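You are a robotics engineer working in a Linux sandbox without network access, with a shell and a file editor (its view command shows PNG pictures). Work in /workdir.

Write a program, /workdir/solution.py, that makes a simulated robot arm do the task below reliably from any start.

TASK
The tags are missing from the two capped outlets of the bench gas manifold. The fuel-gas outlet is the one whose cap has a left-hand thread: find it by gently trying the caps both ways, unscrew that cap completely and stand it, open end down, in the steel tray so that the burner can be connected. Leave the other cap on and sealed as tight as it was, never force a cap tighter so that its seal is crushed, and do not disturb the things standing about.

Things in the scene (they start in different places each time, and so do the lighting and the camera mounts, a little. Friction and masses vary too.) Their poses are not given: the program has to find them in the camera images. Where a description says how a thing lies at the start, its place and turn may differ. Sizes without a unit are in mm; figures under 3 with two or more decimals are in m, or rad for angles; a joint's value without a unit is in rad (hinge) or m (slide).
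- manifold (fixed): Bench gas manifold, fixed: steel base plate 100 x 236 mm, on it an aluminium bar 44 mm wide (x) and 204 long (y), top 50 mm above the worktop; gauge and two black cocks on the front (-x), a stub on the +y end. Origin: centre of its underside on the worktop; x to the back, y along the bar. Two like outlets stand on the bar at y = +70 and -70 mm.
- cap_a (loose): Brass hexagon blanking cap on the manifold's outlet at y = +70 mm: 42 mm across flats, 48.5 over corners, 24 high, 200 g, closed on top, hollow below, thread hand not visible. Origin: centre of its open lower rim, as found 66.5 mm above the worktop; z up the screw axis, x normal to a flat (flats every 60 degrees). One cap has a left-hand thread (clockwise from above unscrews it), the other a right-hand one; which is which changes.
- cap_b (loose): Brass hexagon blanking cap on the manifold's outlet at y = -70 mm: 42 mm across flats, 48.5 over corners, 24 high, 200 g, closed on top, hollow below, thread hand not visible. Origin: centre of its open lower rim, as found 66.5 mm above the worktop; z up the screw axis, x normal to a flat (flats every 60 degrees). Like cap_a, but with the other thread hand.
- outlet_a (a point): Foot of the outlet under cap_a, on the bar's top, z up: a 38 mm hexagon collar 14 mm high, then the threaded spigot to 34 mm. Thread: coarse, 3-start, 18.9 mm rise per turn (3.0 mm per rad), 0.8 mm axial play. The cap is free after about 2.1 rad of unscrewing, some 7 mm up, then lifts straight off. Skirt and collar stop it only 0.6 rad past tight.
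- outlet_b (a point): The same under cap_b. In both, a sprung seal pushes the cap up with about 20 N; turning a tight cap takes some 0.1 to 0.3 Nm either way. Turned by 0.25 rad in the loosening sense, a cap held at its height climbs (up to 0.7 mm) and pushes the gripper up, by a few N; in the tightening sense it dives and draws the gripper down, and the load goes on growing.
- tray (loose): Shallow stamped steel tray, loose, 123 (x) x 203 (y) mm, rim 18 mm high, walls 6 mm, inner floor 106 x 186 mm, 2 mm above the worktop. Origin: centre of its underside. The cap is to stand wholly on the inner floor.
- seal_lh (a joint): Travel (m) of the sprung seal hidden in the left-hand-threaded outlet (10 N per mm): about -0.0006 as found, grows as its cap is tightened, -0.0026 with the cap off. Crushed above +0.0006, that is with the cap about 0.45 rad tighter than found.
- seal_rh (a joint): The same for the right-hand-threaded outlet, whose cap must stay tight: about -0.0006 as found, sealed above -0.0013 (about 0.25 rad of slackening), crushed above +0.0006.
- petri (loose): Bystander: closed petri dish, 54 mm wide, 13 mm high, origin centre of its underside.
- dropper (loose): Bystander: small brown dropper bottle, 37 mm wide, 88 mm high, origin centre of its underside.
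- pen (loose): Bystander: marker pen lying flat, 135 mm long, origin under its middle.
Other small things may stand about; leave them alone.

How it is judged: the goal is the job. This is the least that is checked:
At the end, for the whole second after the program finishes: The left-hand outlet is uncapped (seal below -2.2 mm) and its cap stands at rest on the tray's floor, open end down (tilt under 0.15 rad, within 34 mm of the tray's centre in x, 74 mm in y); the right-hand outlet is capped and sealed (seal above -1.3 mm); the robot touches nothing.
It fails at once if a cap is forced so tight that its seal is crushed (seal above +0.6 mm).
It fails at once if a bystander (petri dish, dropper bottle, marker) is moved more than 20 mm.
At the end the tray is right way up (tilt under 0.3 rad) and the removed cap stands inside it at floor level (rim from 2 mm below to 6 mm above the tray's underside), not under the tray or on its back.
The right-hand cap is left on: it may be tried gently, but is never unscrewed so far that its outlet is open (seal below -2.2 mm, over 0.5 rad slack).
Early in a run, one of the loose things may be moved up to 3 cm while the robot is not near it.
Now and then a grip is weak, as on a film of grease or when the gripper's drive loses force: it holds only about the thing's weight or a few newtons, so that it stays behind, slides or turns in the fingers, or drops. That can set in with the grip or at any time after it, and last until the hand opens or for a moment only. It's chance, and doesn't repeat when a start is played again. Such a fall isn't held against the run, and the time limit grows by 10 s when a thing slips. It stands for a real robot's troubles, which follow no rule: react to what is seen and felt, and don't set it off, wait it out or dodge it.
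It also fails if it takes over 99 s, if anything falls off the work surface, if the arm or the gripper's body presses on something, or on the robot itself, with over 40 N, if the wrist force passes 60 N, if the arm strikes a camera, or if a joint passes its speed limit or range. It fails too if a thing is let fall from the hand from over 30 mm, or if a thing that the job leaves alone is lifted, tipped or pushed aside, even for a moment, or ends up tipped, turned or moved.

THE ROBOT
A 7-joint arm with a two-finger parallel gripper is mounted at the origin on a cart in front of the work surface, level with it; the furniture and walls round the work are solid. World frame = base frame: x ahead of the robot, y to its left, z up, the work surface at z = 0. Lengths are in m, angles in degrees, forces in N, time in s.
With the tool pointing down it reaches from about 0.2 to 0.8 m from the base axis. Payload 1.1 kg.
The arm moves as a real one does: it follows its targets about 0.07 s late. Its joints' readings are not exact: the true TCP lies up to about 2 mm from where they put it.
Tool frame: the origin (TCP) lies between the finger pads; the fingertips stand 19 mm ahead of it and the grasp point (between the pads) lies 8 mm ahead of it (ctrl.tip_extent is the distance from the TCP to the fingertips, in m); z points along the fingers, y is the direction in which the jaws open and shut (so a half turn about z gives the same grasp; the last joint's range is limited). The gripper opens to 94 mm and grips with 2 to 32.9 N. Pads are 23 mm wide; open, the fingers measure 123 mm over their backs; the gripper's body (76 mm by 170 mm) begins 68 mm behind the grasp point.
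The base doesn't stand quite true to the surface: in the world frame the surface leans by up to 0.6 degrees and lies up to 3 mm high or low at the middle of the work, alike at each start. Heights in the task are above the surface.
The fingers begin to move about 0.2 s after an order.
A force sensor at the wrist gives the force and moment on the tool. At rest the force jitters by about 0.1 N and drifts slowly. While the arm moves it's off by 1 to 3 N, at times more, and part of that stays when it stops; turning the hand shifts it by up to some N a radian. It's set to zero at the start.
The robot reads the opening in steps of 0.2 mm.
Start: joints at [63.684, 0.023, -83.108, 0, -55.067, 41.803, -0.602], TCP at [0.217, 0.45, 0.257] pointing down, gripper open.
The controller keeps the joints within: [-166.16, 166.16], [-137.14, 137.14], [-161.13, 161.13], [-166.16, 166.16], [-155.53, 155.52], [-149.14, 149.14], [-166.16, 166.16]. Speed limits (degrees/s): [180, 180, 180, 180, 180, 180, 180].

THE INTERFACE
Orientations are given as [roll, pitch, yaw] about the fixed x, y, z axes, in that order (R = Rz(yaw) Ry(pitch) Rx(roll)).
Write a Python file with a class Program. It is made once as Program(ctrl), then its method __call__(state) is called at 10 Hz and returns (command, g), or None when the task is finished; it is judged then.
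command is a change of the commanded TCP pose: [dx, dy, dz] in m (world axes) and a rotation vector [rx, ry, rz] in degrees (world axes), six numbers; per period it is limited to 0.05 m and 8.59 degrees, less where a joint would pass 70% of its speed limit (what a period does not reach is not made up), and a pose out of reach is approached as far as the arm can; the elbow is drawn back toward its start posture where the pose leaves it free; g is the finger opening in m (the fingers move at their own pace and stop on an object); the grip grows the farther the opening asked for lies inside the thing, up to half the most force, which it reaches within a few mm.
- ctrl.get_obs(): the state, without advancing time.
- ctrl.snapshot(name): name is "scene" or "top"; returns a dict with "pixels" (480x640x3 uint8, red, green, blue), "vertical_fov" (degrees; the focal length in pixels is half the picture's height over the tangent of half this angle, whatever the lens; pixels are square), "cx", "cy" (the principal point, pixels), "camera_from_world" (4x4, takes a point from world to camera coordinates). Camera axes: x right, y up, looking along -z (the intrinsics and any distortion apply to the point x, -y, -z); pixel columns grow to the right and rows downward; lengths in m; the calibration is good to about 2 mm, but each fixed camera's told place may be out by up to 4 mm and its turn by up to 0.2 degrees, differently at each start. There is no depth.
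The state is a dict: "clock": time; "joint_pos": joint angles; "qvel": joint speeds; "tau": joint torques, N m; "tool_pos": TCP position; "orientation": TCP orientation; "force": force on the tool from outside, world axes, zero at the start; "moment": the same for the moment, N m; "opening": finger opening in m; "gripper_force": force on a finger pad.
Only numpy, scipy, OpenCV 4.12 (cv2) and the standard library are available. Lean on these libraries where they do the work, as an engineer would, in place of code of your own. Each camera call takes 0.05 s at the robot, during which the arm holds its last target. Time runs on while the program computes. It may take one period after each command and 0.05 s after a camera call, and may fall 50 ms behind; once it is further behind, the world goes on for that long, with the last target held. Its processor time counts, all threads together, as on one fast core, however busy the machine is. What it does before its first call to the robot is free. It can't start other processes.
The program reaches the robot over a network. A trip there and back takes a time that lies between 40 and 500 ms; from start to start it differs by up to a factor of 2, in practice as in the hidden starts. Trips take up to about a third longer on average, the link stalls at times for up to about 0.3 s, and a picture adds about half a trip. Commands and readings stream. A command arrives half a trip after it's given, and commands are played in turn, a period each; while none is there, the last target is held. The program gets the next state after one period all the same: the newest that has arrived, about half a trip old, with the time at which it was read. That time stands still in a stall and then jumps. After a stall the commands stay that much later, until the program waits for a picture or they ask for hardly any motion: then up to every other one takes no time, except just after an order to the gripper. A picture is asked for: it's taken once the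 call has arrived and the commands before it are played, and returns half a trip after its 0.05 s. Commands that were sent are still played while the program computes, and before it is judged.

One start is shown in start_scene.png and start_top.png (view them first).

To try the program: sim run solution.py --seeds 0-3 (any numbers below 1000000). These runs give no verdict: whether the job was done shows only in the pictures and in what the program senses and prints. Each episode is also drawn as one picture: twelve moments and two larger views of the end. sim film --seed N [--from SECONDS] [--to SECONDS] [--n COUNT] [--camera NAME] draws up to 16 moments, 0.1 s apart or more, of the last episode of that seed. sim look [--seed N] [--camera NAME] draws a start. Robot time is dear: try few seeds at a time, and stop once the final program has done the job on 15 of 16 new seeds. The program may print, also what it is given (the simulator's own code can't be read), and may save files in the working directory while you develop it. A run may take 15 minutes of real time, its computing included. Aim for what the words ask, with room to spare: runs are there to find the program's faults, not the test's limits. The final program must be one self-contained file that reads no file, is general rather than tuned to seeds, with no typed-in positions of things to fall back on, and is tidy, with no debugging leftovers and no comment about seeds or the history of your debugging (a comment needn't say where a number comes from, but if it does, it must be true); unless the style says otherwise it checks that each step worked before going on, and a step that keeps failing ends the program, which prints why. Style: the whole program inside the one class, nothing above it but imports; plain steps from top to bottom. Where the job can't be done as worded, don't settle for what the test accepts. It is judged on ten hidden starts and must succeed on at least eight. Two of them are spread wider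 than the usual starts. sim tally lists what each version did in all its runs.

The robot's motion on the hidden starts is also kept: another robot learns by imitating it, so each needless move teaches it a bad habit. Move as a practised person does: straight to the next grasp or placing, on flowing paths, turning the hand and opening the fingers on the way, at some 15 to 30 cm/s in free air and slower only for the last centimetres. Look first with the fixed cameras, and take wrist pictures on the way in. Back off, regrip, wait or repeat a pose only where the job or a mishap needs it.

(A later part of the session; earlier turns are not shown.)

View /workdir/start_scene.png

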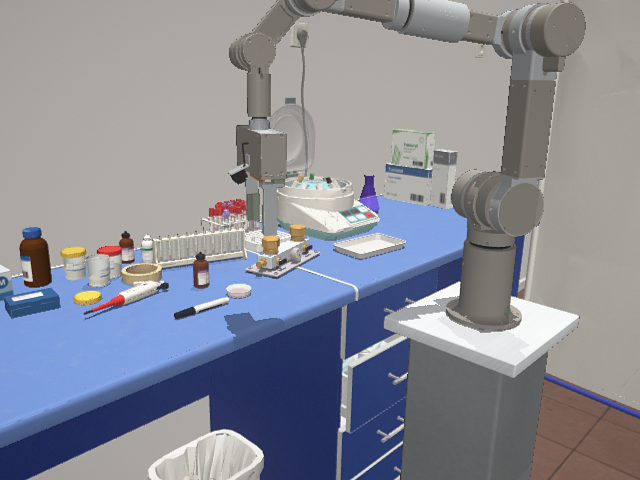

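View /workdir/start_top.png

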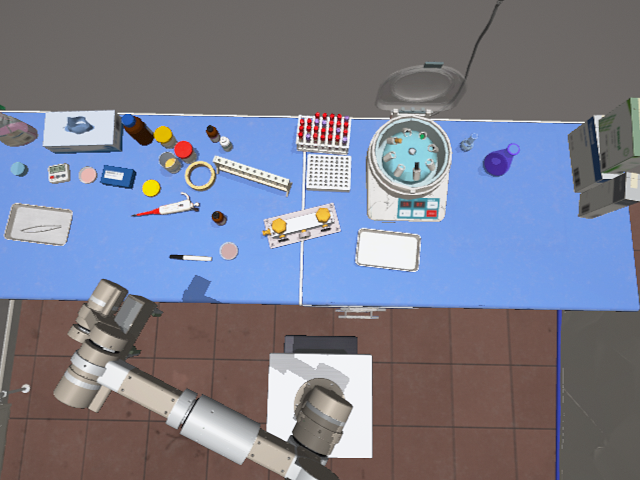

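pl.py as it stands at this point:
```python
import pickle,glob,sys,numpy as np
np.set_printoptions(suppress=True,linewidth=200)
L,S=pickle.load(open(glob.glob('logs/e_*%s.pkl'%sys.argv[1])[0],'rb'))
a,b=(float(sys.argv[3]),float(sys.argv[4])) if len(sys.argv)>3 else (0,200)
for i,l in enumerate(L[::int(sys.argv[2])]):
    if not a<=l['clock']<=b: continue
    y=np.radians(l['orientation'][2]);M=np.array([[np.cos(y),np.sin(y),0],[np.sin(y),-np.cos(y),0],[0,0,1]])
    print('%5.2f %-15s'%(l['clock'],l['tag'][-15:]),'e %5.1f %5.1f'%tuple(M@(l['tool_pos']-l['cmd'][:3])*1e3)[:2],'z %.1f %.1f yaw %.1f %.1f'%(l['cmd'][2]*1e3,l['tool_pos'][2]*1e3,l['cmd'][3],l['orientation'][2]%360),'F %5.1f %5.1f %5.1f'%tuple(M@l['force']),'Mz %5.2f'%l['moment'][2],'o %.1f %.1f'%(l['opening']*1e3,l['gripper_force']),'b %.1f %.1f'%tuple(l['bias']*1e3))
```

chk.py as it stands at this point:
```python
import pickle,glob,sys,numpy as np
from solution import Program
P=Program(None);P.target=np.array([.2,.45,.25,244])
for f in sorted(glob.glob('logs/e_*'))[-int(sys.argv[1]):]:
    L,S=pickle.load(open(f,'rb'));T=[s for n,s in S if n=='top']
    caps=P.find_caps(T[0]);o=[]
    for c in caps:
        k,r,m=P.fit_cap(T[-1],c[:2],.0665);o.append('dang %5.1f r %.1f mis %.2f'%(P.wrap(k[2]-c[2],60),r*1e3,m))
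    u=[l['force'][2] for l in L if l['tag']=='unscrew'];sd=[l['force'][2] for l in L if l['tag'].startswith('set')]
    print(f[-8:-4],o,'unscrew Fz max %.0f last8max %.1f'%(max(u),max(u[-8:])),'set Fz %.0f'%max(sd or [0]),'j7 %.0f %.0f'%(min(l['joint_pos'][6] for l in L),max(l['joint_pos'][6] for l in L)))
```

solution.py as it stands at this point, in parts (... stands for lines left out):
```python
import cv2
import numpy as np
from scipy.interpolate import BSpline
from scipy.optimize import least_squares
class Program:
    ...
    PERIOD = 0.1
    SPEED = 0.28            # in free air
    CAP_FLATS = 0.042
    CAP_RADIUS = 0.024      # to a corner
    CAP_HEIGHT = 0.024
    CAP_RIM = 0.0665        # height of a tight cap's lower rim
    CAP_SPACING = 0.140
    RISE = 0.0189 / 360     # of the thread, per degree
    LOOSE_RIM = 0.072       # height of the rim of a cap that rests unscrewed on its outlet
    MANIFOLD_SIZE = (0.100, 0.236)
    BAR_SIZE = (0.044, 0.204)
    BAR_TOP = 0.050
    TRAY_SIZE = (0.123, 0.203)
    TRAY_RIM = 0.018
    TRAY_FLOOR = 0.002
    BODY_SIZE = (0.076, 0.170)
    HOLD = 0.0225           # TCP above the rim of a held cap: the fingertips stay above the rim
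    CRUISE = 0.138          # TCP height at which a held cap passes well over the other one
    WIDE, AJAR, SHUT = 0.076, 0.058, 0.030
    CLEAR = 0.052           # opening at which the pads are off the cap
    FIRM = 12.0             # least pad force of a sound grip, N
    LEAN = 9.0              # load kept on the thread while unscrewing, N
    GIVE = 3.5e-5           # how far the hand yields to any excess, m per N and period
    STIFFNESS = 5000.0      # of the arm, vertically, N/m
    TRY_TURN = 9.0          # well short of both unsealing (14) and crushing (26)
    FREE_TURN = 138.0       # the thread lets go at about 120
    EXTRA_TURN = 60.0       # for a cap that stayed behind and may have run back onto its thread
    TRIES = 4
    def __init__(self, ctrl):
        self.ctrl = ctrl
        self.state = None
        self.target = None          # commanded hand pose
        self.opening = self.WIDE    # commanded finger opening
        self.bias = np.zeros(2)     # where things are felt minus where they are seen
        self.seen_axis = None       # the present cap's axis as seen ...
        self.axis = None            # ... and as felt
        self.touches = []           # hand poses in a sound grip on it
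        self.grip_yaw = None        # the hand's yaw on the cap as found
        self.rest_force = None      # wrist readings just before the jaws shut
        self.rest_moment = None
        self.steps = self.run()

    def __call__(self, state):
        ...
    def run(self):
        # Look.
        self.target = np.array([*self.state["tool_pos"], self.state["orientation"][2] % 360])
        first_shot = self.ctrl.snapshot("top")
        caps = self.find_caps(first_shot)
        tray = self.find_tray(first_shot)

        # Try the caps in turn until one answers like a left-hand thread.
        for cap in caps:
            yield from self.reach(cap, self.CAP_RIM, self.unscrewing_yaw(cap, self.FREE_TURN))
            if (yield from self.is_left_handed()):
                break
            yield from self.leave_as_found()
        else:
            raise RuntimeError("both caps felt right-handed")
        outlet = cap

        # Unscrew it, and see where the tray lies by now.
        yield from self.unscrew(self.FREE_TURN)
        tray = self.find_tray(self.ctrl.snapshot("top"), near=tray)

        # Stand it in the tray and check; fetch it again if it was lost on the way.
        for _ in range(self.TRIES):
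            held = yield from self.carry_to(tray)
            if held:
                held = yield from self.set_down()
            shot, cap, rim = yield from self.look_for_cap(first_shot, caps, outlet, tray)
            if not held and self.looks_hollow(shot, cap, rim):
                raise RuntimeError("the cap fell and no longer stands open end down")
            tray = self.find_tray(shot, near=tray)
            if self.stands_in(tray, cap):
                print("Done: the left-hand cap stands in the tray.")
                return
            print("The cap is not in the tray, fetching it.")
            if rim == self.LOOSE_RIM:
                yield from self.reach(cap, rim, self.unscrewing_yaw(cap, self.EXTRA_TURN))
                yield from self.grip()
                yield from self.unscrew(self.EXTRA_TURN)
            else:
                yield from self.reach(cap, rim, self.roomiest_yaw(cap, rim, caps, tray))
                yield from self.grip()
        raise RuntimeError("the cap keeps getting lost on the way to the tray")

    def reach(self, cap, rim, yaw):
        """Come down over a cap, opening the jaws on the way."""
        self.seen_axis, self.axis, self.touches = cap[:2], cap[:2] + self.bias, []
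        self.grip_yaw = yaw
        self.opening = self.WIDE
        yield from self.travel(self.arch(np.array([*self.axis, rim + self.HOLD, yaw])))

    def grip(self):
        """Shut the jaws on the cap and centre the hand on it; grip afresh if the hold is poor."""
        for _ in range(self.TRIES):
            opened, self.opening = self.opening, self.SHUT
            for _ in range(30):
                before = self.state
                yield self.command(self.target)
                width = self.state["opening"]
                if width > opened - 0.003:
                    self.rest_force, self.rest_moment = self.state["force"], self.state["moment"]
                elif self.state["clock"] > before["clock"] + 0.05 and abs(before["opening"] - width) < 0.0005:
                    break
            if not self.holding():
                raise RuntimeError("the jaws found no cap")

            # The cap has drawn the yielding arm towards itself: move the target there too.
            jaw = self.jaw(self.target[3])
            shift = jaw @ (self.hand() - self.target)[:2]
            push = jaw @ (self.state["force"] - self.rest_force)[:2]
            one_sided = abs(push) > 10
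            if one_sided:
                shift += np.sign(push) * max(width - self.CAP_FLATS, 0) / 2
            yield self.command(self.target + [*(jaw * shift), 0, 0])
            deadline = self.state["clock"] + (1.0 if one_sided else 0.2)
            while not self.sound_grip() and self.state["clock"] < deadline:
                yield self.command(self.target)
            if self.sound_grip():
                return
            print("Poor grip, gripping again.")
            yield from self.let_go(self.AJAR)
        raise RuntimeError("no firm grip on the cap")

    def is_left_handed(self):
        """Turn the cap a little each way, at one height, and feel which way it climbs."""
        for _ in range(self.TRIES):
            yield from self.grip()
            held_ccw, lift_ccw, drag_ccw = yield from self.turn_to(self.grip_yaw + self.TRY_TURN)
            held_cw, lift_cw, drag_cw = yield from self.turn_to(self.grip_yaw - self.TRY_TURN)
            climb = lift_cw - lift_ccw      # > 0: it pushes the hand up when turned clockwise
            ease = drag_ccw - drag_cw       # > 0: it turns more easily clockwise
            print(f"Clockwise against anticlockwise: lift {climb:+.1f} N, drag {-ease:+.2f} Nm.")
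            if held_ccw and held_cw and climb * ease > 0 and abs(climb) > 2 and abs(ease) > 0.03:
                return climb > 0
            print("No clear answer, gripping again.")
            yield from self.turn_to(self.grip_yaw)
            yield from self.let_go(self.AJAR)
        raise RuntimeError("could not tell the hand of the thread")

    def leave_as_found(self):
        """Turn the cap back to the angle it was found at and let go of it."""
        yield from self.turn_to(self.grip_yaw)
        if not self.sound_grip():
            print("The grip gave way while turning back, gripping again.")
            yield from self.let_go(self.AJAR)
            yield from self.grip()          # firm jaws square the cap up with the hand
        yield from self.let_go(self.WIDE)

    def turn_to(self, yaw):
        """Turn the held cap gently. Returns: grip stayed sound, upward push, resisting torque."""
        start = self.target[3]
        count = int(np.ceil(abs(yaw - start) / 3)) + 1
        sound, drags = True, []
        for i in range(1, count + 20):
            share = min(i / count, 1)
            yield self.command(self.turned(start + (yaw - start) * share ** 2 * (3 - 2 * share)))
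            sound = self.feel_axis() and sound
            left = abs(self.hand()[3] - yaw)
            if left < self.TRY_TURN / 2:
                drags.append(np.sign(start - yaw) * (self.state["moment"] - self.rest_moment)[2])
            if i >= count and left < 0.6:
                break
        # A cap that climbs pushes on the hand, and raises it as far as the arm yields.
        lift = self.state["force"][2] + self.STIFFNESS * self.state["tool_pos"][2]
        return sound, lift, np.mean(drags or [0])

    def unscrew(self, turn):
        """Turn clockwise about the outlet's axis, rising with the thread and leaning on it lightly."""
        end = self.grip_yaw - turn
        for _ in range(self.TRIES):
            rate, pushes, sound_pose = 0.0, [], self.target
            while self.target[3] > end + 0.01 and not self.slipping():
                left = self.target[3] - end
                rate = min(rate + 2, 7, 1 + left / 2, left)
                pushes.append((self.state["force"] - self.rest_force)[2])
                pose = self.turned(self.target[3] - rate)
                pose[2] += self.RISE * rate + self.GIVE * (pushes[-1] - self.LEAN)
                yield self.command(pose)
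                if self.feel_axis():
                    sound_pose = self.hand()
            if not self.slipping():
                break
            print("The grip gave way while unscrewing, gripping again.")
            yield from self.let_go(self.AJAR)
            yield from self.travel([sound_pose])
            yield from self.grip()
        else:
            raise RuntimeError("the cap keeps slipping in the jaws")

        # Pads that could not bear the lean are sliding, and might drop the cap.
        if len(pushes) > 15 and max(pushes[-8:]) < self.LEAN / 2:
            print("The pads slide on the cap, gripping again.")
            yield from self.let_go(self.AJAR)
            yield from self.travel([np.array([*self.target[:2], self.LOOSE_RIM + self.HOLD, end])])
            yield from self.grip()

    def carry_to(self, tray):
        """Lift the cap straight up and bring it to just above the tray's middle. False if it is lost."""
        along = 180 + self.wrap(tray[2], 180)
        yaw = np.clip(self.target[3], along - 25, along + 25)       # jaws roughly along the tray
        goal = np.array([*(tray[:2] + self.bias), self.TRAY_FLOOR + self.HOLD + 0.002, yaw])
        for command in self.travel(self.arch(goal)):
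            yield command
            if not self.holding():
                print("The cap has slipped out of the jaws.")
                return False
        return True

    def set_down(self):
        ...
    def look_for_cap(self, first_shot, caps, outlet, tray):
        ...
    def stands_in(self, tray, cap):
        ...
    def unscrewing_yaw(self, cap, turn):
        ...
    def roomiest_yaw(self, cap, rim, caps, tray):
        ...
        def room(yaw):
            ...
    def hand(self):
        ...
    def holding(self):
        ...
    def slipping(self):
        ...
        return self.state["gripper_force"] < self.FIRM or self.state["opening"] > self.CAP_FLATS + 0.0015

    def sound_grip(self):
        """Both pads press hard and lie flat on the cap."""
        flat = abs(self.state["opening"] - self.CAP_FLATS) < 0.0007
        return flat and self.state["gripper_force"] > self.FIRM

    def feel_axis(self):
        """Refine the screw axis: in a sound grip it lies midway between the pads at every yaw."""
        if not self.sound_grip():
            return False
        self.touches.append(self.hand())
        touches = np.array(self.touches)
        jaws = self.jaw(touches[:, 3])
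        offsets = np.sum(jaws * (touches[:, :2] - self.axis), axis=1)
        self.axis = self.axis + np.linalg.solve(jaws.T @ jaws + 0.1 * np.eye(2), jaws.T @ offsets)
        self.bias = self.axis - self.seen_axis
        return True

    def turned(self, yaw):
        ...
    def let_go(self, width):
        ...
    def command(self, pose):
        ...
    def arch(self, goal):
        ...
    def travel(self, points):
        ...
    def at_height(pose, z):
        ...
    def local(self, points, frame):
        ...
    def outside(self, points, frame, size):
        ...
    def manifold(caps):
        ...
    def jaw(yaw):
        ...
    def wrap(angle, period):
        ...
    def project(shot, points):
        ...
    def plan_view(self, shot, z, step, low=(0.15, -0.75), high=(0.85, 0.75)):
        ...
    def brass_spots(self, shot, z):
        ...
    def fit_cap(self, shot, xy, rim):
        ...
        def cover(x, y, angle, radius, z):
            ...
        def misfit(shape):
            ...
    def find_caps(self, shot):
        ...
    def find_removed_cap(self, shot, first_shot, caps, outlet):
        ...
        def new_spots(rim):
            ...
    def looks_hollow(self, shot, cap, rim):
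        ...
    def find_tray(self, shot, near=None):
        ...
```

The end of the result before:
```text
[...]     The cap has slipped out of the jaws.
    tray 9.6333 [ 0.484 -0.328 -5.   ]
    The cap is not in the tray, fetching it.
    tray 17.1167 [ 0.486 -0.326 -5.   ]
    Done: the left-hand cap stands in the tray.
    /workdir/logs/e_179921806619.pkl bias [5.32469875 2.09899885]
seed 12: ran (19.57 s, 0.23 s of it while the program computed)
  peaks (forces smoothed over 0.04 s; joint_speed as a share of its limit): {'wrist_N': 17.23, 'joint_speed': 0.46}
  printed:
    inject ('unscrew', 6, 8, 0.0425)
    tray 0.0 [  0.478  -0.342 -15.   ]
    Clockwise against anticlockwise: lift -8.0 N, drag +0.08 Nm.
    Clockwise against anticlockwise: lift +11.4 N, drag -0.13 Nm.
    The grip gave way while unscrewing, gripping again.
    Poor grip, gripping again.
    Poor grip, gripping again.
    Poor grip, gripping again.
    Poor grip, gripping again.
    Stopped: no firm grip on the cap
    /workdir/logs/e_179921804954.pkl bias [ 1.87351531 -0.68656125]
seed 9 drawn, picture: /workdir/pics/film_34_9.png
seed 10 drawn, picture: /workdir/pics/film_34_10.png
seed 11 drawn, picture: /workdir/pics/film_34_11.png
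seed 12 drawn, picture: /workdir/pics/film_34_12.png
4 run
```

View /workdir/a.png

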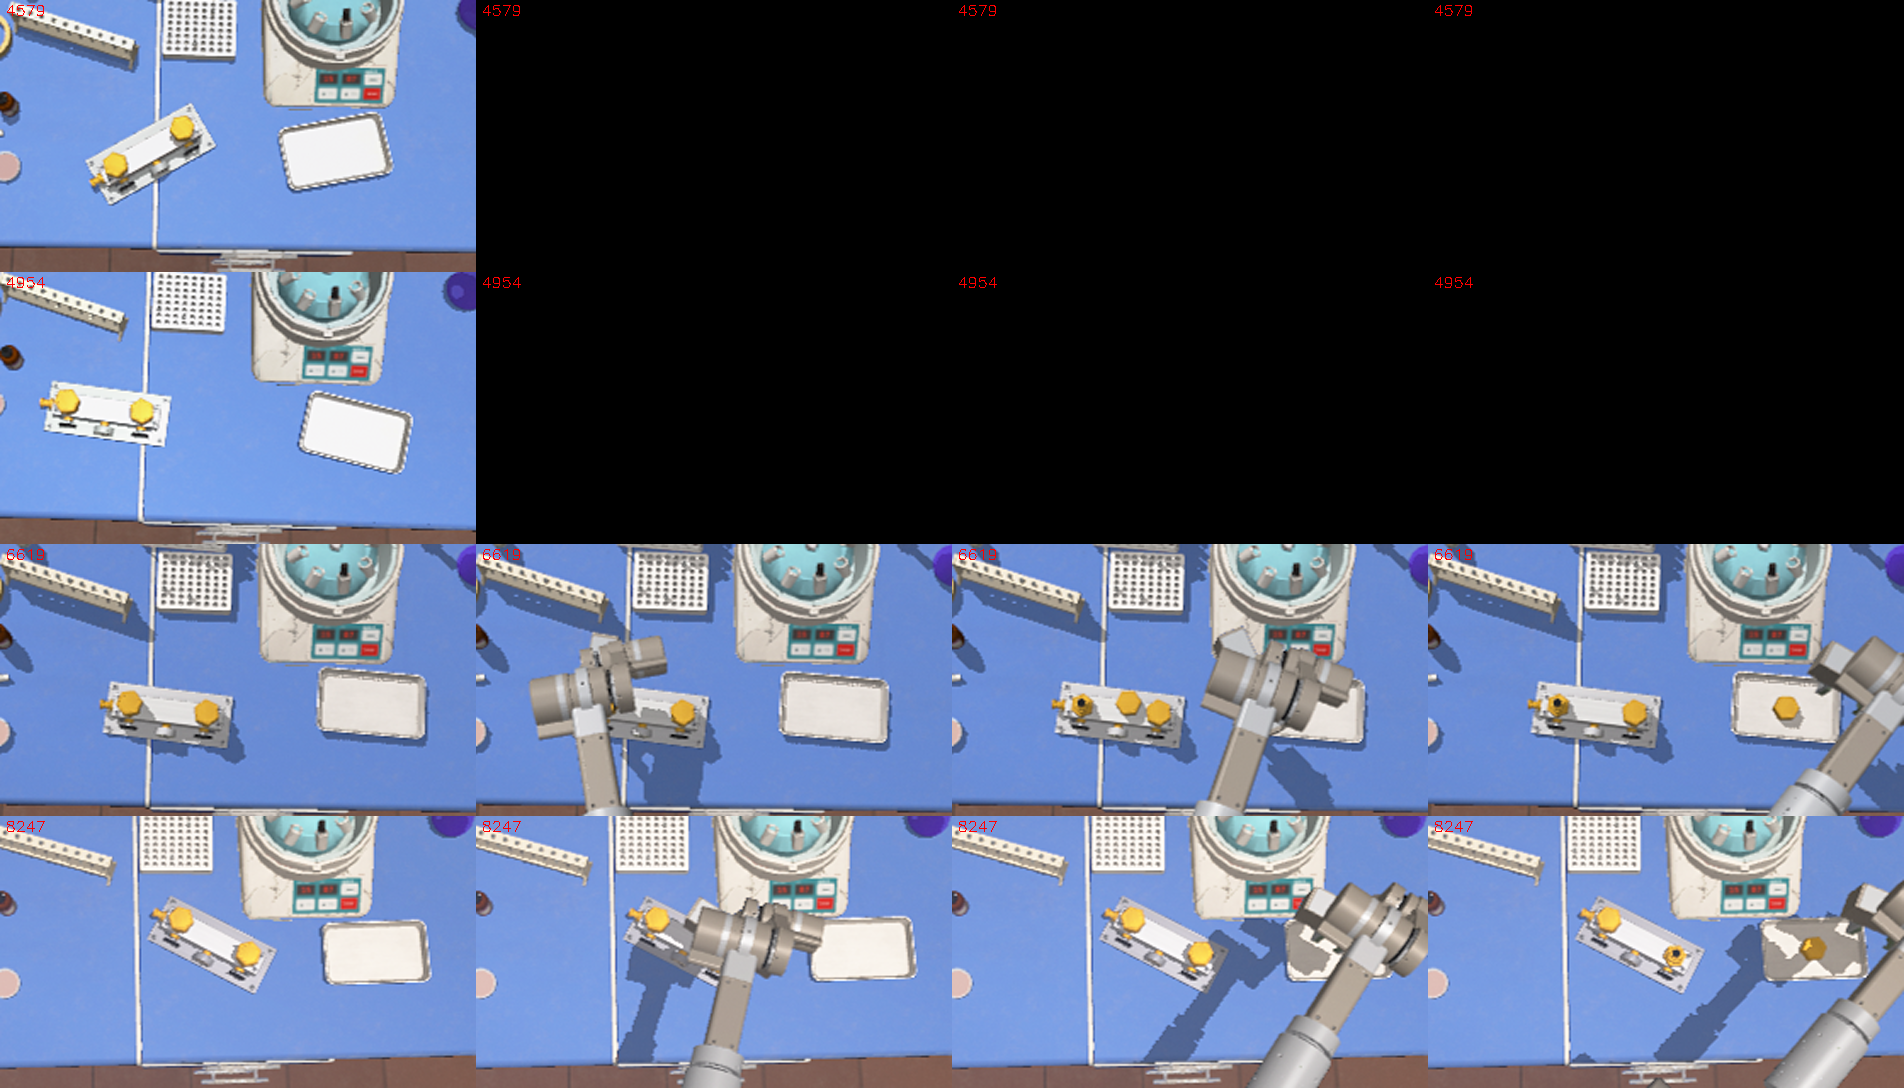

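```bash
cd /workdir; python3 pl.py 4579 1 3 10.5; echo; python3 pl.py 4954 1 10.5 15
```

```text
 3.06 is_left/grip    e   0.0  -0.3 z 89.0 89.8 yaw 252.8 252.8 F  -0.2   0.1  -0.3 Mz  0.00 o 69.1 0.0 b 0.0 0.0
 3.16 is_left/grip    e  -0.0  -0.4 z 89.0 89.8 yaw 252.8 252.8 F  -0.2   0.0  -0.3 Mz  0.00 o 50.7 0.0 b 0.0 0.0
 3.25 is_left/grip    e   0.4   2.5 z 89.0 89.2 yaw 252.8 252.7 F  -0.6   7.4   3.3 Mz -0.04 o 42.0 16.4 b 0.0 0.0
 3.37 is_left/grip    e   0.4  -0.0 z 89.0 89.2 yaw 252.8 252.7 F  -0.5   7.3   2.8 Mz -0.05 o 42.0 16.4 b 0.0 0.0
 3.47 is_left/turn_to e   0.4   0.0 z 89.0 89.2 yaw 254.2 252.7 F  -0.3   7.4   2.7 Mz -0.05 o 42.0 16.4 b 0.0 0.0
 3.56 is_left/turn_to e   0.0   0.3 z 89.0 89.2 yaw 257.3 252.7 F  -0.3   7.3   3.3 Mz -0.05 o 42.0 16.4 b -2.2 0.7
 3.67 is_left/turn_to e   0.0   0.1 z 89.0 88.9 yaw 260.4 252.7 F  -1.3   6.0  14.3 Mz -0.07 o 42.0 16.5 b -2.4 0.8
 3.76 is_left/turn_to e   0.0   0.1 z 89.0 88.9 yaw 261.8 253.9 F  -1.2   6.1  12.3 Mz -0.12 o 42.0 16.5 b -2.5 0.8
 3.86 is_left/turn_to e   0.0   0.1 z 89.0 88.8 yaw 261.8 256.7 F  -1.7   6.0  11.4 Mz -0.16 o 42.0 16.4 b -2.5 0.7
 3.97 is_left/turn_to e   0.0   0.1 z 89.0 88.7 yaw 261.8 259.8 F  -3.8   6.3  12.3 Mz -0.15 o 42.0 16.5 b -2.5 0.6
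 4.06 is_left/turn_to e  -0.0   0.1 z 89.0 88.7 yaw 261.8 261.2 F  -4.9   6.4  12.3 Mz -0.13 o 42.0 16.5 b -2.6 0.4
 4.16 is_left/turn_to e  -0.0   0.1 z 89.0 88.6 yaw 260.8 261.5 F  -4.9   6.1  12.1 Mz -0.12 o 42.0 16.5 b -2.7 0.2
 4.26 is_left/turn_to e  -0.0   0.1 z 89.0 88.6 yaw 258.3 261.5 F  -4.9   6.2  12.3 Mz -0.11 o 42.0 16.5 b -2.7 -0.0
 4.37 is_left/turn_to e  -0.0   0.1 z 89.0 88.6 yaw 254.7 261.5 F  -5.2   6.1  12.3 Mz -0.12 o 42.0 16.5 b -2.8 -0.2
 4.45 is_left/turn_to e  -0.0   0.1 z 89.0 88.6 yaw 250.9 260.8 F  -4.3   5.6  12.7 Mz -0.01 o 42.0 16.5 b -2.8 -0.3
 4.56 is_left/turn_to e  -0.0   0.1 z 89.0 88.7 yaw 247.4 258.4 F  -2.1   5.6  15.7 Mz  0.08 o 42.0 16.5 b -2.8 -0.4
 4.67 is_left/turn_to e  -0.0   0.1 z 89.0 88.7 yaw 244.8 254.8 F   0.9   5.3  17.9 Mz  0.07 o 42.0 16.5 b -2.8 -0.5
 4.76 is_left/turn_to e  -0.0   0.1 z 89.0 88.9 yaw 243.8 251.4 F   2.8   3.3  15.7 Mz  0.08 o 42.0 16.5 b -2.8 -0.5
 4.87 is_left/turn_to e  -0.0   0.1 z 89.0 89.0 yaw 243.8 247.7 F   2.1   3.4  15.8 Mz  0.08 o 42.0 16.5 b -2.8 -0.5
 4.96 is_left/turn_to e  -0.0   0.0 z 89.0 89.0 yaw 243.8 245.3 F   2.7   3.4  15.7 Mz  0.08 o 42.0 16.5 b -2.9 -0.6
 5.03 unscrew         e  -0.0   0.0 z 89.1 89.0 yaw 241.8 244.3 F   3.0   2.5  15.4 Mz  0.09 o 42.0 16.5 b -2.9 -0.6
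 5.16 unscrew         e  -0.0   0.1 z 89.3 89.0 yaw 237.8 243.8 F   2.9   2.8  15.5 Mz  0.08 o 42.0 16.5 b -2.9 -0.6
 5.23 unscrew         e  -0.0   0.2 z 89.6 89.0 yaw 231.8 243.8 F   2.7   2.8  15.5 Mz  0.10 o 42.0 16.5 b -2.9 -0.6
 5.36 unscrew         e  -0.0   0.3 z 90.0 89.0 yaw 224.8 241.9 F   2.5   1.7  16.2 Mz  0.07 o 42.0 16.5 b -2.9 -0.5
 5.47 unscrew         e  -0.1   0.3 z 90.4 89.1 yaw 217.8 237.7 F   3.5   1.0  17.3 Mz  0.07 o 42.0 16.5 b -2.8 -0.5
 5.57 unscrew         e  -0.1   0.4 z 90.7 89.1 yaw 210.8 231.9 F   3.4   0.1  18.9 Mz  0.08 o 42.0 16.5 b -2.8 -0.5
 5.66 unscrew         e  -0.1   0.3 z 91.1 89.4 yaw 203.8 225.7 F   4.1   0.4  16.2 Mz  0.06 o 42.0 16.5 b -2.8 -0.5
 5.76 unscrew         e  -0.1   0.3 z 91.5 89.6 yaw 196.8 218.7 F   4.1  -0.7  18.1 Mz  0.10 o 42.0 16.5 b -2.8 -0.5
 5.87 unscrew         e  -0.1   0.4 z 91.8 89.8 yaw 189.8 211.2 F   4.4  -0.2  17.0 Mz  0.10 o 42.0 16.5 b -2.8 -0.5
 5.97 unscrew         e  -0.1   0.4 z 92.2 89.9 yaw 182.8 204.2 F   4.0   0.2  17.5 Mz  0.11 o 42.0 16.5 b -2.8 -0.5
 6.06 unscrew         e  -0.1   0.5 z 92.6 90.1 yaw 175.8 197.8 F   4.2  -0.8  18.0 Mz  0.13 o 42.0 16.5 b -2.8 -0.4
 6.16 unscrew         e  -0.1   0.5 z 92.9 90.3 yaw 168.8 190.8 F   1.5  -2.5  13.9 Mz  0.11 o 42.0 16.5 b -2.8 -0.3
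 6.27 unscrew         e  -0.1   0.5 z 93.3 90.6 yaw 161.8 183.3 F   3.5  -1.5  20.7 Mz  0.20 o 42.0 16.5 b -2.7 -0.3
 6.37 unscrew         e  -0.1   0.6 z 93.7 90.9 yaw 154.8 176.2 F  -0.3  -1.5  12.7 Mz  0.04 o 42.0 16.5 b -2.7 -0.2
 6.47 unscrew         e  -0.1   0.4 z 94.0 91.0 yaw 147.8 169.3 F   2.7  -2.7  20.0 Mz  0.27 o 42.0 16.4 b -2.7 -0.2
 6.57 unscrew         e  -0.1   0.8 z 94.4 91.4 yaw 140.8 162.3 F  -1.0   0.9  12.7 Mz  0.12 o 42.0 16.5 b -2.7 -0.1
 6.67 unscrew         e  -0.1   0.6 z 94.8 91.8 yaw 133.8 155.3 F   1.5  -4.0  19.6 Mz  0.19 o 42.0 16.4 b -2.7 -0.1
 6.77 unscrew         e  -0.1   0.7 z 95.1 92.0 yaw 126.8 148.3 F  -1.9  -4.2  17.0 Mz  0.18 o 42.0 16.5 b -2.7 -0.1
 6.83 unscrew         e  -0.1   0.6 z 95.5 92.2 yaw 119.8 143.7 F   1.2  -3.7  20.2 Mz  0.23 o 42.0 16.5 b -2.7 -0.1
 6.96 unscrew         e  -0.1   0.7 z 95.7 92.5 yaw 116.3 135.0 F  -2.4  -6.0  17.8 Mz  0.22 o 42.0 16.5 b -2.7 -0.1
 7.06 unscrew         e  -0.0   0.1 z 95.8 92.8 yaw 114.8 128.1 F  -1.8  -7.3  18.1 Mz  0.17 o 42.0 16.5 b -2.7 -0.1
 7.14 unscrew/let_go  e   0.1   0.3 z 95.8 93.2 yaw 114.8 122.3 F  -0.0  -0.5  16.8 Mz  0.09 o 42.0 16.4 b -2.7 -0.1
 7.27 unscrew/let_go  e  -0.0   0.0 z 95.8 93.7 yaw 114.8 117.2 F  -3.8  -7.2  21.4 Mz  0.17 o 42.0 16.5 b -2.7 -0.1
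 7.37 unscrew/let_go  e   0.0  -0.0 z 95.8 93.8 yaw 114.8 115.5 F  -3.4  -6.5  20.9 Mz  0.13 o 42.0 16.5 b -2.7 -0.1
 7.46 unscrew/let_go  e   0.0   0.0 z 95.8 93.8 yaw 114.8 115.2 F  -2.2  -6.1  21.5 Mz  0.11 o 42.0 16.5 b -2.7 -0.1
 7.55 unscrew/let_go  e   0.2  -0.3 z 95.8 93.3 yaw 114.8 115.1 F   0.2  -3.9  -1.7 Mz -0.02 o 45.1 0.0 b -2.7 -0.1
 7.64 unscrew/travel  e   0.1   0.2 z 94.5 93.5 yaw 114.8 115.1 F  -0.1  -0.4   0.4 Mz -0.00 o 55.6 0.0 b -2.7 -0.1
 7.77 unscrew/grip    e   0.2  -0.1 z 94.5 93.4 yaw 114.8 115.0 F   0.3  -0.6  -0.2 Mz -0.02 o 57.8 0.0 b -2.7 -0.1
 7.86 unscrew/grip    e   0.3  -0.6 z 94.5 93.3 yaw 114.8 115.0 F   0.0  -1.0  -0.6 Mz -0.01 o 58.0 0.0 b -2.7 -0.1
 7.94 unscrew/grip    e   0.2  -0.6 z 94.5 93.3 yaw 114.8 115.0 F   0.2  -1.0  -0.4 Mz -0.02 o 58.0 0.0 b -2.7 -0.1
 8.07 unscrew/grip    e   0.8  -0.2 z 94.5 93.7 yaw 114.8 114.9 F  -0.1  -0.7  -0.4 Mz -0.02 o 58.0 0.0 b -2.7 -0.1
 8.14 unscrew/grip    e   0.8  -0.0 z 94.5 94.2 yaw 114.8 114.9 F   0.1  -1.2  -0.4 Mz -0.01 o 55.6 0.0 b -2.7 -0.1
 8.26 unscrew/grip    e   0.7  -0.3 z 94.5 94.6 yaw 114.8 114.9 F  -0.0  -1.9  -1.1 Mz -0.01 o 45.9 16.5 b -2.7 -0.1
 8.34 unscrew/grip    e   0.4   0.0 z 94.5 94.6 yaw 114.8 114.9 F   0.4  -1.6  -1.5 Mz -0.02 o 45.9 16.4 b -2.7 -0.1
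 8.43 unscrew/grip    e   0.3  -0.0 z 94.5 94.6 yaw 114.8 114.8 F   0.7  -1.8  -1.6 Mz -0.02 o 45.9 16.4 b -2.7 -0.1
 8.57 unscrew/grip    e   0.3  -0.0 z 94.5 94.6 yaw 114.8 114.8 F   0.2  -1.9  -1.6 Mz -0.00 o 45.9 16.5 b -2.7 -0.1
 8.67 rew/grip/let_go e   0.3   0.0 z 94.5 94.8 yaw 114.8 114.8 F   0.6  -1.5  -3.0 Mz -0.01 o 45.9 16.5 b -2.7 -0.1
 8.76 rew/grip/let_go e   0.3   0.1 z 94.5 95.0 yaw 114.8 114.8 F   0.8  -1.6  -3.1 Mz -0.03 o 45.9 16.5 b -2.7 -0.1
 8.86 rew/grip/let_go e   0.3   0.1 z 94.5 95.1 yaw 114.8 114.8 F   0.6  -1.4  -3.1 Mz -0.02 o 45.9 16.5 b -2.7 -0.1
 8.96 rew/grip/let_go e   0.3   0.1 z 94.5 95.1 yaw 114.8 114.8 F   0.8  -1.5  -3.1 Mz -0.02 o 45.9 16.5 b -2.7 -0.1
 9.07 rew/grip/let_go e   0.3   0.4 z 94.5 95.3 yaw 114.8 114.8 F   0.3  -1.3  -0.6 Mz -0.02 o 51.5 0.0 b -2.7 -0.1
 9.16 unscrew/grip    e   0.3   0.5 z 94.5 95.5 yaw 114.8 114.8 F   0.3  -1.0  -0.2 Mz -0.01 o 57.0 0.0 b -2.7 -0.1
 9.27 unscrew/grip    e   0.3   0.5 z 94.5 95.5 yaw 114.8 114.8 F   0.1  -1.3  -0.3 Mz -0.02 o 57.8 0.0 b -2.7 -0.1
 9.37 unscrew/grip    e   0.3   0.5 z 94.5 95.5 yaw 114.8 114.8 F   0.1  -1.2  -0.2 Mz -0.02 o 58.0 0.0 b -2.7 -0.1
 9.46 unscrew/grip    e   0.3   0.5 z 94.5 95.5 yaw 114.8 114.8 F   0.2  -1.3  -0.2 Mz -0.03 o 58.0 0.0 b -2.7 -0.1
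 9.57 unscrew/grip    e   0.3   0.5 z 94.5 95.5 yaw 114.8 114.8 F   0.0  -1.2  -0.1 Mz -0.02 o 52.5 0.0 b -2.7 -0.1
 9.67 unscrew/grip    e   0.3   0.2 z 94.5 95.5 yaw 114.8 114.8 F   0.1  -2.3   1.3 Mz -0.01 o 46.1 16.5 b -2.7 -0.1
 9.76 unscrew/grip    e   0.3  -0.0 z 94.5 95.5 yaw 114.8 114.8 F   0.1  -2.4   1.6 Mz  0.00 o 46.1 16.5 b -2.7 -0.1
 9.87 unscrew/grip    e   0.3  -0.0 z 94.5 95.4 yaw 114.8 114.8 F   0.0  -2.3   1.5 Mz -0.01 o 46.1 16.5 b -2.7 -0.1
 9.96 unscrew/grip    e   0.3  -0.0 z 94.5 95.5 yaw 114.8 114.8 F   0.1  -2.4   1.5 Mz  0.01 o 46.1 16.5 b -2.7 -0.1
10.06 unscrew/grip    e   0.3  -0.0 z 94.5 95.5 yaw 114.8 114.8 F   0.1  -2.4   1.5 Mz -0.00 o 46.1 16.5 b -2.7 -0.1
10.17 rew/grip/let_go e   0.3  -0.0 z 94.5 95.5 yaw 114.8 114.8 F   0.2  -2.5   1.5 Mz  0.01 o 46.1 16.5 b -2.7 -0.1
10.24 rew/grip/let_go e   0.3  -0.0 z 94.5 95.5 yaw 114.8 114.8 F   0.0  -2.3   1.5 Mz  0.00 o 46.1 16.5 b -2.7 -0.1
10.35 rew/grip/let_go e   0.3  -0.0 z 94.5 95.5 yaw 114.8 114.8 F   0.0  -2.4   1.5 Mz -0.01 o 46.1 16.5 b -2.7 -0.1
10.47 rew/grip/let_go e   0.3  -0.0 z 94.5 95.5 yaw 114.8 114.8 F   0.2  -2.4   1.4 Mz -0.00 o 46.1 16.5 b -2.7 -0.1

10.58 unscrew         e  -0.0   0.1 z 93.1 90.4 yaw 188.4 212.8 F  -0.7  -0.4  12.4 Mz  0.04 o 42.2 16.3 b 1.8 -0.7
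10.68 unscrew         e  -0.0   0.1 z 93.6 90.6 yaw 181.4 205.8 F  -0.6  -0.4  13.6 Mz  0.04 o 42.2 16.3 b 1.9 -0.7
10.78 unscrew         e  -0.0   0.1 z 94.1 90.8 yaw 174.4 198.8 F  -0.5  -1.2  12.7 Mz  0.06 o 42.2 16.3 b 1.9 -0.7
10.88 unscrew/let_go  e   0.6   0.2 z 94.1 90.5 yaw 174.4 191.8 F   2.1   1.1  -1.8 Mz -0.02 o 42.4 0.0 b 1.9 -0.7
10.98 unscrew/let_go  e   0.8   0.1 z 94.1 90.7 yaw 174.4 184.8 F  -1.3   0.8   1.9 Mz -0.01 o 42.6 0.1 b 1.9 -0.7
11.07 unscrew/let_go  e   1.0  -0.0 z 94.1 90.6 yaw 174.4 178.4 F  -0.3   0.9   1.7 Mz  0.02 o 42.6 0.7 b 1.9 -0.7
11.18 unscrew/let_go  e   1.0  -0.1 z 94.1 90.7 yaw 174.4 174.9 F   0.2  -0.4   1.1 Mz -0.00 o 42.6 0.8 b 1.9 -0.7
11.28 unscrew/let_go  e   1.6  -0.2 z 94.1 90.6 yaw 174.4 174.5 F   0.6   0.0  -0.1 Mz -0.02 o 43.4 0.0 b 1.9 -0.7
11.37 unscrew/travel  e   2.5  -0.4 z 93.9 90.4 yaw 175.8 174.5 F   0.9   0.0  -0.0 Mz -0.02 o 53.7 0.0 b 1.9 -0.7
11.48 unscrew/travel  e   2.1  -0.3 z 93.6 91.1 yaw 178.7 174.4 F   0.9  -0.1   0.3 Mz -0.02 o 57.6 0.0 b 1.9 -0.7
11.58 unscrew/travel  e   1.2  -0.2 z 93.0 92.1 yaw 183.0 174.4 F   0.5   0.5   0.8 Mz -0.02 o 58.0 0.0 b 1.9 -0.7
11.68 unscrew/travel  e   0.8  -0.1 z 92.2 92.6 yaw 188.4 175.0 F   0.3   0.8   0.3 Mz -0.02 o 58.0 0.0 b 1.9 -0.7
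11.78 unscrew/travel  e   0.5  -0.0 z 91.7 93.4 yaw 192.3 177.4 F   0.6   0.8   0.1 Mz -0.03 o 58.0 0.0 b 1.9 -0.7
11.88 unscrew/travel  e   0.4   0.0 z 91.3 93.4 yaw 194.9 180.6 F   0.1   0.5  -0.5 Mz -0.02 o 58.0 0.0 b 1.9 -0.7
11.98 unscrew/travel  e   0.4   0.0 z 91.1 93.4 yaw 196.8 185.9 F  -0.0  -0.2  -0.5 Mz  0.00 o 58.0 0.0 b 1.9 -0.7
12.07 unscrew/travel  e   0.4   0.0 z 90.9 93.4 yaw 198.1 190.0 F   0.3  -0.2   0.5 Mz -0.01 o 58.0 0.0 b 1.9 -0.7
12.18 unscrew/travel  e   0.4   0.1 z 90.8 93.4 yaw 198.8 193.6 F   0.5   0.2  -0.2 Mz -0.01 o 58.0 0.0 b 1.9 -0.7
12.28 unscrew/grip    e   0.4   0.1 z 90.8 93.4 yaw 198.8 195.9 F   0.2   0.4   0.2 Mz -0.02 o 58.0 0.0 b 1.9 -0.7
12.38 unscrew/grip    e   0.2   0.1 z 90.8 93.4 yaw 198.8 197.5 F   0.4   0.1  -0.6 Mz -0.02 o 58.0 0.0 b 1.9 -0.7
12.48 unscrew/grip    e  -0.1   0.0 z 90.8 93.4 yaw 198.8 198.5 F   0.3   0.8   0.1 Mz -0.02 o 58.0 0.0 b 1.9 -0.7
12.58 unscrew/grip    e  -0.3  -0.0 z 90.8 93.4 yaw 198.8 198.8 F   0.4   0.9   0.1 Mz -0.03 o 58.0 0.0 b 1.9 -0.7
12.68 unscrew/grip    e  -0.5   0.1 z 90.8 93.4 yaw 198.8 198.8 F   0.4   0.9  -0.2 Mz -0.02 o 57.8 0.0 b 1.9 -0.7
12.78 unscrew/grip    e  -1.1   0.3 z 90.8 93.5 yaw 198.8 198.8 F   0.7   1.4  -0.3 Mz -0.03 o 46.7 16.5 b 1.9 -0.7
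12.88 unscrew/grip    e  -1.1   0.0 z 90.8 93.5 yaw 198.8 198.8 F   0.7   0.9  -0.3 Mz -0.02 o 46.7 16.4 b 1.9 -0.7
12.98 unscrew/grip    e  -1.3  -0.0 z 90.8 93.5 yaw 198.8 198.8 F   0.5   0.9  -0.7 Mz -0.01 o 46.7 16.4 b 1.9 -0.7
13.08 unscrew/grip    e  -1.5  -0.1 z 90.8 93.5 yaw 198.8 198.8 F   0.9   0.7  -0.2 Mz -0.02 o 46.7 16.4 b 1.9 -0.7
13.18 rew/grip/let_go e  -1.5  -0.1 z 90.8 93.3 yaw 198.8 198.8 F   1.0   0.9   3.6 Mz -0.03 o 46.7 16.5 b 1.9 -0.7
13.28 rew/grip/let_go e  -1.5  -0.1 z 90.8 93.2 yaw 198.8 198.8 F   0.9   0.8   5.2 Mz -0.03 o 46.7 16.5 b 1.9 -0.7
13.38 rew/grip/let_go e  -1.5  -0.1 z 90.8 93.2 yaw 198.8 198.8 F   1.1   0.9   6.0 Mz -0.02 o 46.7 16.5 b 1.9 -0.7
13.48 rew/grip/let_go e  -1.5  -0.1 z 90.8 93.2 yaw 198.8 198.8 F   1.2   1.0   6.0 Mz -0.03 o 46.7 16.5 b 1.9 -0.7
13.58 rew/grip/let_go e  -1.5  -0.1 z 90.8 93.2 yaw 198.8 198.8 F   0.1   0.5   2.4 Mz -0.02 o 47.5 1.0 b 1.9 -0.7
13.68 unscrew/grip    e  -0.7   0.1 z 90.8 92.2 yaw 198.8 198.8 F   0.7   0.7   0.1 Mz -0.03 o 56.2 0.0 b 1.9 -0.7
13.78 unscrew/grip    e  -0.4   0.2 z 90.8 91.9 yaw 198.8 198.8 F   0.4   0.7   0.0 Mz -0.03 o 57.8 0.0 b 1.9 -0.7
13.88 unscrew/grip    e  -0.4   0.2 z 90.8 92.0 yaw 198.8 198.8 F   0.4   0.8   0.2 Mz -0.03 o 58.0 0.0 b 1.9 -0.7
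13.98 unscrew/grip    e  -0.4   0.1 z 90.8 91.9 yaw 198.8 198.8 F   0.4   0.7   0.2 Mz -0.02 o 58.0 0.0 b 1.9 -0.7
14.08 unscrew/grip    e  -0.4   0.1 z 90.8 91.9 yaw 198.8 198.8 F   0.3   0.7   0.0 Mz -0.04 o 57.2 0.0 b 1.9 -0.7
14.18 unscrew/grip    e  -0.4   0.2 z 90.8 91.9 yaw 198.8 198.8 F   0.5   1.2  -0.1 Mz -0.03 o 46.7 16.5 b 1.9 -0.7
14.28 unscrew/grip    e  -0.4   0.0 z 90.8 91.9 yaw 198.8 198.8 F   0.6   0.6  -0.1 Mz -0.03 o 46.7 16.4 b 1.9 -0.7
14.38 unscrew/grip    e  -0.4  -0.0 z 90.8 91.9 yaw 198.8 198.8 F   0.6   0.7   0.4 Mz -0.03 o 46.7 16.5 b 1.9 -0.7
14.47 unscrew/grip    e  -0.4  -0.0 z 90.8 91.8 yaw 198.8 198.8 F   0.5   0.7   4.7 Mz -0.02 o 46.7 16.5 b 1.9 -0.7
14.57 unscrew/grip    e  -0.4  -0.0 z 90.8 91.8 yaw 198.8 198.8 F   0.5   0.6   4.7 Mz -0.02 o 46.7 16.5 b 1.9 -0.7
14.68 rew/grip/let_go e  -0.4  -0.0 z 90.8 91.7 yaw 198.8 198.8 F   0.7   0.5   4.6 Mz -0.01 o 46.7 16.5 b 1.9 -0.7
14.78 rew/grip/let_go e  -0.4   0.0 z 90.8 91.7 yaw 198.8 198.8 F   0.8   0.6   4.6 Mz -0.03 o 46.7 16.5 b 1.9 -0.7
14.88 rew/grip/let_go e  -0.4   0.0 z 90.8 91.8 yaw 198.8 198.8 F   0.6   0.6   4.6 Mz -0.02 o 46.7 16.5 b 1.9 -0.7
14.97 rew/grip/let_go e  -0.4  -0.0 z 90.8 91.8 yaw 198.8 198.8 F   0.8   0.5   4.6 Mz -0.03 o 46.7 16.5 b 1.9 -0.7
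```

```bash
cd /workdir; python3 - <<'E'
s=open('solution.py').read()
def rep(a,b):
    global s
    assert s.count(a)==1,a
    s=s.replace(a,b)
def between(a,b,t):
    global s
    i=s.index(a);j=s.index(b,i);s=s[:i]+t+s[j:]
between('    def reach(','    def turn_to(','''    def reach(self, cap, rim, yaw):
        """Come down over a cap, opening the jaws on the way, and grip it."""
        self.seen_axis, self.axis, self.touches = cap[:2], cap[:2] + self.bias, []
        self.opening = self.WIDE
        yield from self.travel(self.arch(np.array([*self.axis, rim + self.HOLD, yaw])))
        yield from self.grip()
        self.grip_z, self.grip_yaw = self.target[2:]

    def grip(self):
        """Get a sound grip, squaring the hand to the cap if the jaws land on its corners."""
        other_yaw = None
        for _ in range(self.TRIES + 1):
            yield from self.shut()
            if self.sound_grip():
                return
            yaw = self.target[3]
            if self.state["gripper_force"] < self.FIRM:
                print("The grip is weak, gripping again.")
            else:
                # The opening tells how far the cap is askew, but not which way: try one, then the other.
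                print("The cap is askew in the jaws, gripping again.")
                if other_yaw is None:
                    yaw, other_yaw = yaw + self.skew(), yaw - self.skew()
                else:
                    yaw, other_yaw = other_yaw, None
            yield from self.let_go(self.AJAR)
            yield from self.travel([np.array([*self.target[:3], yaw])])
        raise RuntimeError("no firm grip on the cap")

    def shut(self):
        """Shut the jaws and centre the hand on the cap between them."""
        opened, self.opening = self.opening, self.SHUT
        rest_z = self.target[2]
        for _ in range(30):
            before = self.state
            yield self.command(self.target)
            width = self.state["opening"]
            if width > opened - 0.003:
                self.rest_force, self.rest_moment = self.state["force"], self.state["moment"]
                rest_z = self.hand()[2]
            elif self.state["clock"] > before["clock"] + 0.05 and abs(before["opening"] - width) < 0.0005:
                break
        if not self.holding():
            raise RuntimeError("the jaws found no cap")

        # The cap has drawn the yielding arm towards itself: move the target there too.
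        jaw = self.jaw(self.target[3])
        shift = jaw @ (self.hand() - self.target)[:2]
        push = jaw @ (self.state["force"] - self.rest_force)[:2]
        one_sided = abs(push) > 10
        if one_sided:
            shift += np.sign(push) * max(width - self.CAP_FLATS, 0) / 2
        rise = np.clip(rest_z - self.target[2], 0, 0.0015)
        yield self.command(self.target + [*(jaw * shift), rise, 0])
        deadline = self.state["clock"] + (1.0 if one_sided else 0.15)
        while not self.sound_grip() and self.state["clock"] < deadline:
            yield self.command(self.target)

    def is_left_handed(self):
        """Turn the cap a little each way, at one height, and feel which way it climbs."""
        for _ in range(self.TRIES):
            held_ccw, lift_ccw, drag_ccw = yield from self.turn_to(self.grip_yaw + self.TRY_TURN)
            held_cw, lift_cw, drag_cw = yield from self.turn_to(self.grip_yaw - self.TRY_TURN)
            climb = lift_cw - lift_ccw      # > 0: it pushes the hand up when turned clockwise
            ease = drag_ccw - drag_cw       # > 0: it turns more easily clockwise
            print(f"Clockwise against anticlockwise: lift {climb:+.1f} N, drag {-ease:+.2f} Nm.")
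            if held_ccw and held_cw and climb * ease > 0 and abs(climb) > 2 and abs(ease) > 0.02:
                return climb > 0
            print("No clear answer, gripping again.")
            yield from self.let_go(self.AJAR)
            yield from self.grip()
        yield from self.leave_as_found()
        raise RuntimeError("could not tell the hand of the thread")

    def leave_as_found(self):
        """Turn the cap back to the angle it was found at and let go of it."""
        for _ in range(self.TRIES):
            yield from self.turn_to(self.grip_yaw)
            if self.sound_grip():
                yield from self.let_go(self.WIDE)
                return
            print("The grip gave way while turning back, gripping again.")
            yield from self.let_go(self.AJAR)
            yield from self.grip()
        raise RuntimeError("could not turn the cap back to where it was found")

''')
between('    def unscrew(','    def carry_to(','''    def unscrew(self, turn):
        """Turn clockwise about the outlet's axis, rising with the thread and leaning on it lightly."""
        end = self.grip_yaw - turn
        for _ in range(self.TRIES):
            rate, pushes, cap_yaw = 0.0, [], self.target[3]
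            while self.target[3] > end + 0.01 and not self.slipping():
                left = self.target[3] - end
                rate = min(rate + 2, 7, 1 + left / 2, left)
                pushes.append((self.state["force"] - self.rest_force)[2])
                pose = self.turned(self.target[3] - rate)
                pose[2] += self.RISE * rate + self.GIVE * (pushes[-1] - self.LEAN)
                yield self.command(pose)
                if self.feel_axis():
                    cap_yaw = self.hand()[3]

            if self.slipping():
                print("The grip gave way while unscrewing, gripping again.")
                yield from self.catch_up()
                if self.skew() < 12:        # the cap was dragged along; else it stayed where it was last felt
                    cap_yaw = self.target[3] + self.skew()
            elif len(pushes) > 15 and max(pushes[-8:]) < self.LEAN / 2:
                print("The pads slide on the cap and might drop it, gripping again.")
                cap_yaw = end
            else:
                return
            yield from self.let_go(self.AJAR)
            z = self.grip_z + self.RISE * (self.grip_yaw - cap_yaw)
            yield from self.travel([np.array([*self.axis, z, cap_yaw])])
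            yield from self.grip()
        raise RuntimeError("the cap keeps slipping in the jaws")

''')
rep('''self.EXTRA_TURN))
                yield from self.grip()
''','''self.EXTRA_TURN))
''')
rep('''caps, tray))
                yield from self.grip()
''','''caps, tray))
''')
rep('''    def feel_axis(''','''    def skew(self):
        """Angle between the pads and the cap's flats, from the opening."""
        over_corners = self.CAP_FLATS / np.cos(np.radians(30))
        return max(30 - np.degrees(np.arccos(min(self.state["opening"] / over_corners, 1))), 0)

    def feel_axis(''')
rep('''    def arch(''','''    def catch_up(self):
        """Hold the target until the hand is seen to have turned that far."""
        for _ in range(15):
            if abs(self.hand()[3] - self.target[3]) < 1:
                return
            yield self.command(self.target)

    def arch(''')
rep("        self.grip_yaw = None        # the hand's yaw on the cap as found\n","        self.grip_z = None          # the hand's height and yaw on the cap as found\n        self.grip_yaw = None\n")
s=s.replace("self.reach(","self.take(").replace("def reach(","def take(")
open('solution.py','w').write(s)
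i=open('inj.txt').read()
i=i.replace("s.LEAN=60; s.GIVE=0","s.LEAN=60; s.GIVE=0")
i=i.replace("        if r is not None and s.log","        if 'let_go' in s.log[-1]['tag'] and 'unscrew' in s.log[-1]['tag']: s.LEAN=9; s.GIVE=3.5e-5\n        if r is not None and s.log")
open('inj.txt','w').write(i)
E
rm -rf ticket/*; (cat solution.py wrap.txt; echo "WHEN=[('unscrew',6,12,.0425),('lean',0),('leave',1,9,.0455),('is_left',8,12,.045)]"; cat inj.txt) > devi.py; sim run devi.py --seeds 1-4; python3 chk.py 4
```

```text
seed 1: ran (25.52 s, 0.23 s of it while the program computed)
  peaks (forces smoothed over 0.04 s; joint_speed as a share of its limit): {'wrist_N': 15.19, 'joint_speed': 0.46}
  printed:
    inject ('lean', 0)
    tray 0.0 [ 0.522 -0.382 15.   ]
    Clockwise against anticlockwise: lift -6.5 N, drag +0.10 Nm.
    Clockwise against anticlockwise: lift +7.9 N, drag -0.13 Nm.
    The pads slide on the cap and might drop it, gripping again.
    The cap is askew in the jaws, gripping again.
    The cap is askew in the jaws, gripping again.
    The cap is askew in the jaws, gripping again.
    The cap is askew in the jaws, gripping again.
    The cap is askew in the jaws, gripping again.
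    Stopped: no firm grip on the cap
    /workdir/logs/e_179921829845.pkl bias [ 4.09650262 -2.9099853 ]
seed 2: ran (21.69 s, 0.27 s of it while the program computed)
  peaks (forces smoothed over 0.04 s; joint_speed as a share of its limit): {'wrist_N': 20.34, 'joint_speed': 0.49}
  printed:
    inject ('unscrew', 6, 12, 0.0425)
    tray 0.0 [ 0.394 -0.37  -5.   ]
    Clockwise against anticlockwise: lift -6.6 N, drag +0.11 Nm.
    Clockwise against anticlockwise: lift +7.4 N, drag -0.16 Nm.
    The grip gave way while unscrewing, gripping again.
    tray 15.2583 [ 0.408 -0.36  -5.   ]
    tray 19.8917 [ 0.41  -0.362 -5.   ]
    Done: the left-hand cap stands in the tray.
    /workdir/logs/e_179921830024.pkl bias [-1.5670406 -1.2186   ]
seed 3: ran (23.12 s, 0.18 s of it while the program computed)
  peaks (forces smoothed over 0.04 s; joint_speed as a share of its limit): {'wrist_N': 16.7, 'joint_speed': 0.49}
  printed:
    inject ('is_left', 8, 12, 0.045)
    tray 0.0 [ 0.414 -0.282 10.   ]
    Clockwise against anticlockwise: lift -4.0 N, drag +0.09 Nm.
    No clear answer, gripping again.
    The cap is askew in the jaws, gripping again.
    Clockwise against anticlockwise: lift -10.3 N, drag +0.15 Nm.
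    Clockwise against anticlockwise: lift +13.6 N, drag -0.14 Nm.
    tray 16.6333 [ 0.436 -0.288 10.   ]
    tray 21.5 [ 0.436 -0.288 10.   ]
    Done: the left-hand cap stands in the tray.
    /workdir/logs/e_179921830714.pkl bias [1.90056714 4.70338513]
seed 4: ran (24.86 s, 0.33 s of it while the program computed)
  peaks (forces smoothed over 0.04 s; joint_speed as a share of its limit): {'wrist_N': 14.59, 'joint_speed': 0.47}
  printed:
    inject ('leave', 1, 9, 0.0455)
    tray 0.0 [ 0.458 -0.382  0.   ]
    Clockwise against anticlockwise: lift -6.2 N, drag +0.14 Nm.
    The grip gave way while turning back, gripping again.
    The cap is askew in the jaws, gripping again.
    The cap is askew in the jaws, gripping again.
    Clockwise against anticlockwise: lift +5.6 N, drag -0.10 Nm.
    tray 17.9833 [ 0.476 -0.392  0.   ]
    tray 23.1083 [ 0.474 -0.39   0.   ]
    Done: the left-hand cap stands in the tray.
    /workdir/logs/e_179921830978.pkl bias [6.13792234 0.13615436]
seed 1 drawn, picture: /workdir/pics/film_38_1.png
seed 2 drawn, picture: /workdir/pics/film_38_2.png
seed 3 drawn, picture: /workdir/pics/film_38_3.png
seed 4 drawn, picture: /workdir/pics/film_38_4.png
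4 run
9845 ['dang   0.0 r 23.4 mis 0.06', 'dang  -0.0 r 23.5 mis 0.07'] unscrew Fz max 11 last8max 11.3 set Fz 0 j7 -112 60
0024 ['dang   0.7 r 23.9 mis 0.20', 'dang -10.9 r 20.7 mis 0.21'] unscrew Fz max 22 last8max 21.6 set Fz 10 j7 -113 33
0714 ['dang   5.0 r 23.5 mis 0.10', 'dang  -9.2 r 19.8 mis 0.20'] unscrew Fz max 16 last8max 10.1 set Fz 8 j7 -88 58
0978 ['dang  -2.4 r 23.6 mis 0.14', 'dang -11.9 r 19.9 mis 0.20'] unscrew Fz max 14 last8max 13.1 set Fz 9 j7 -122 25
```

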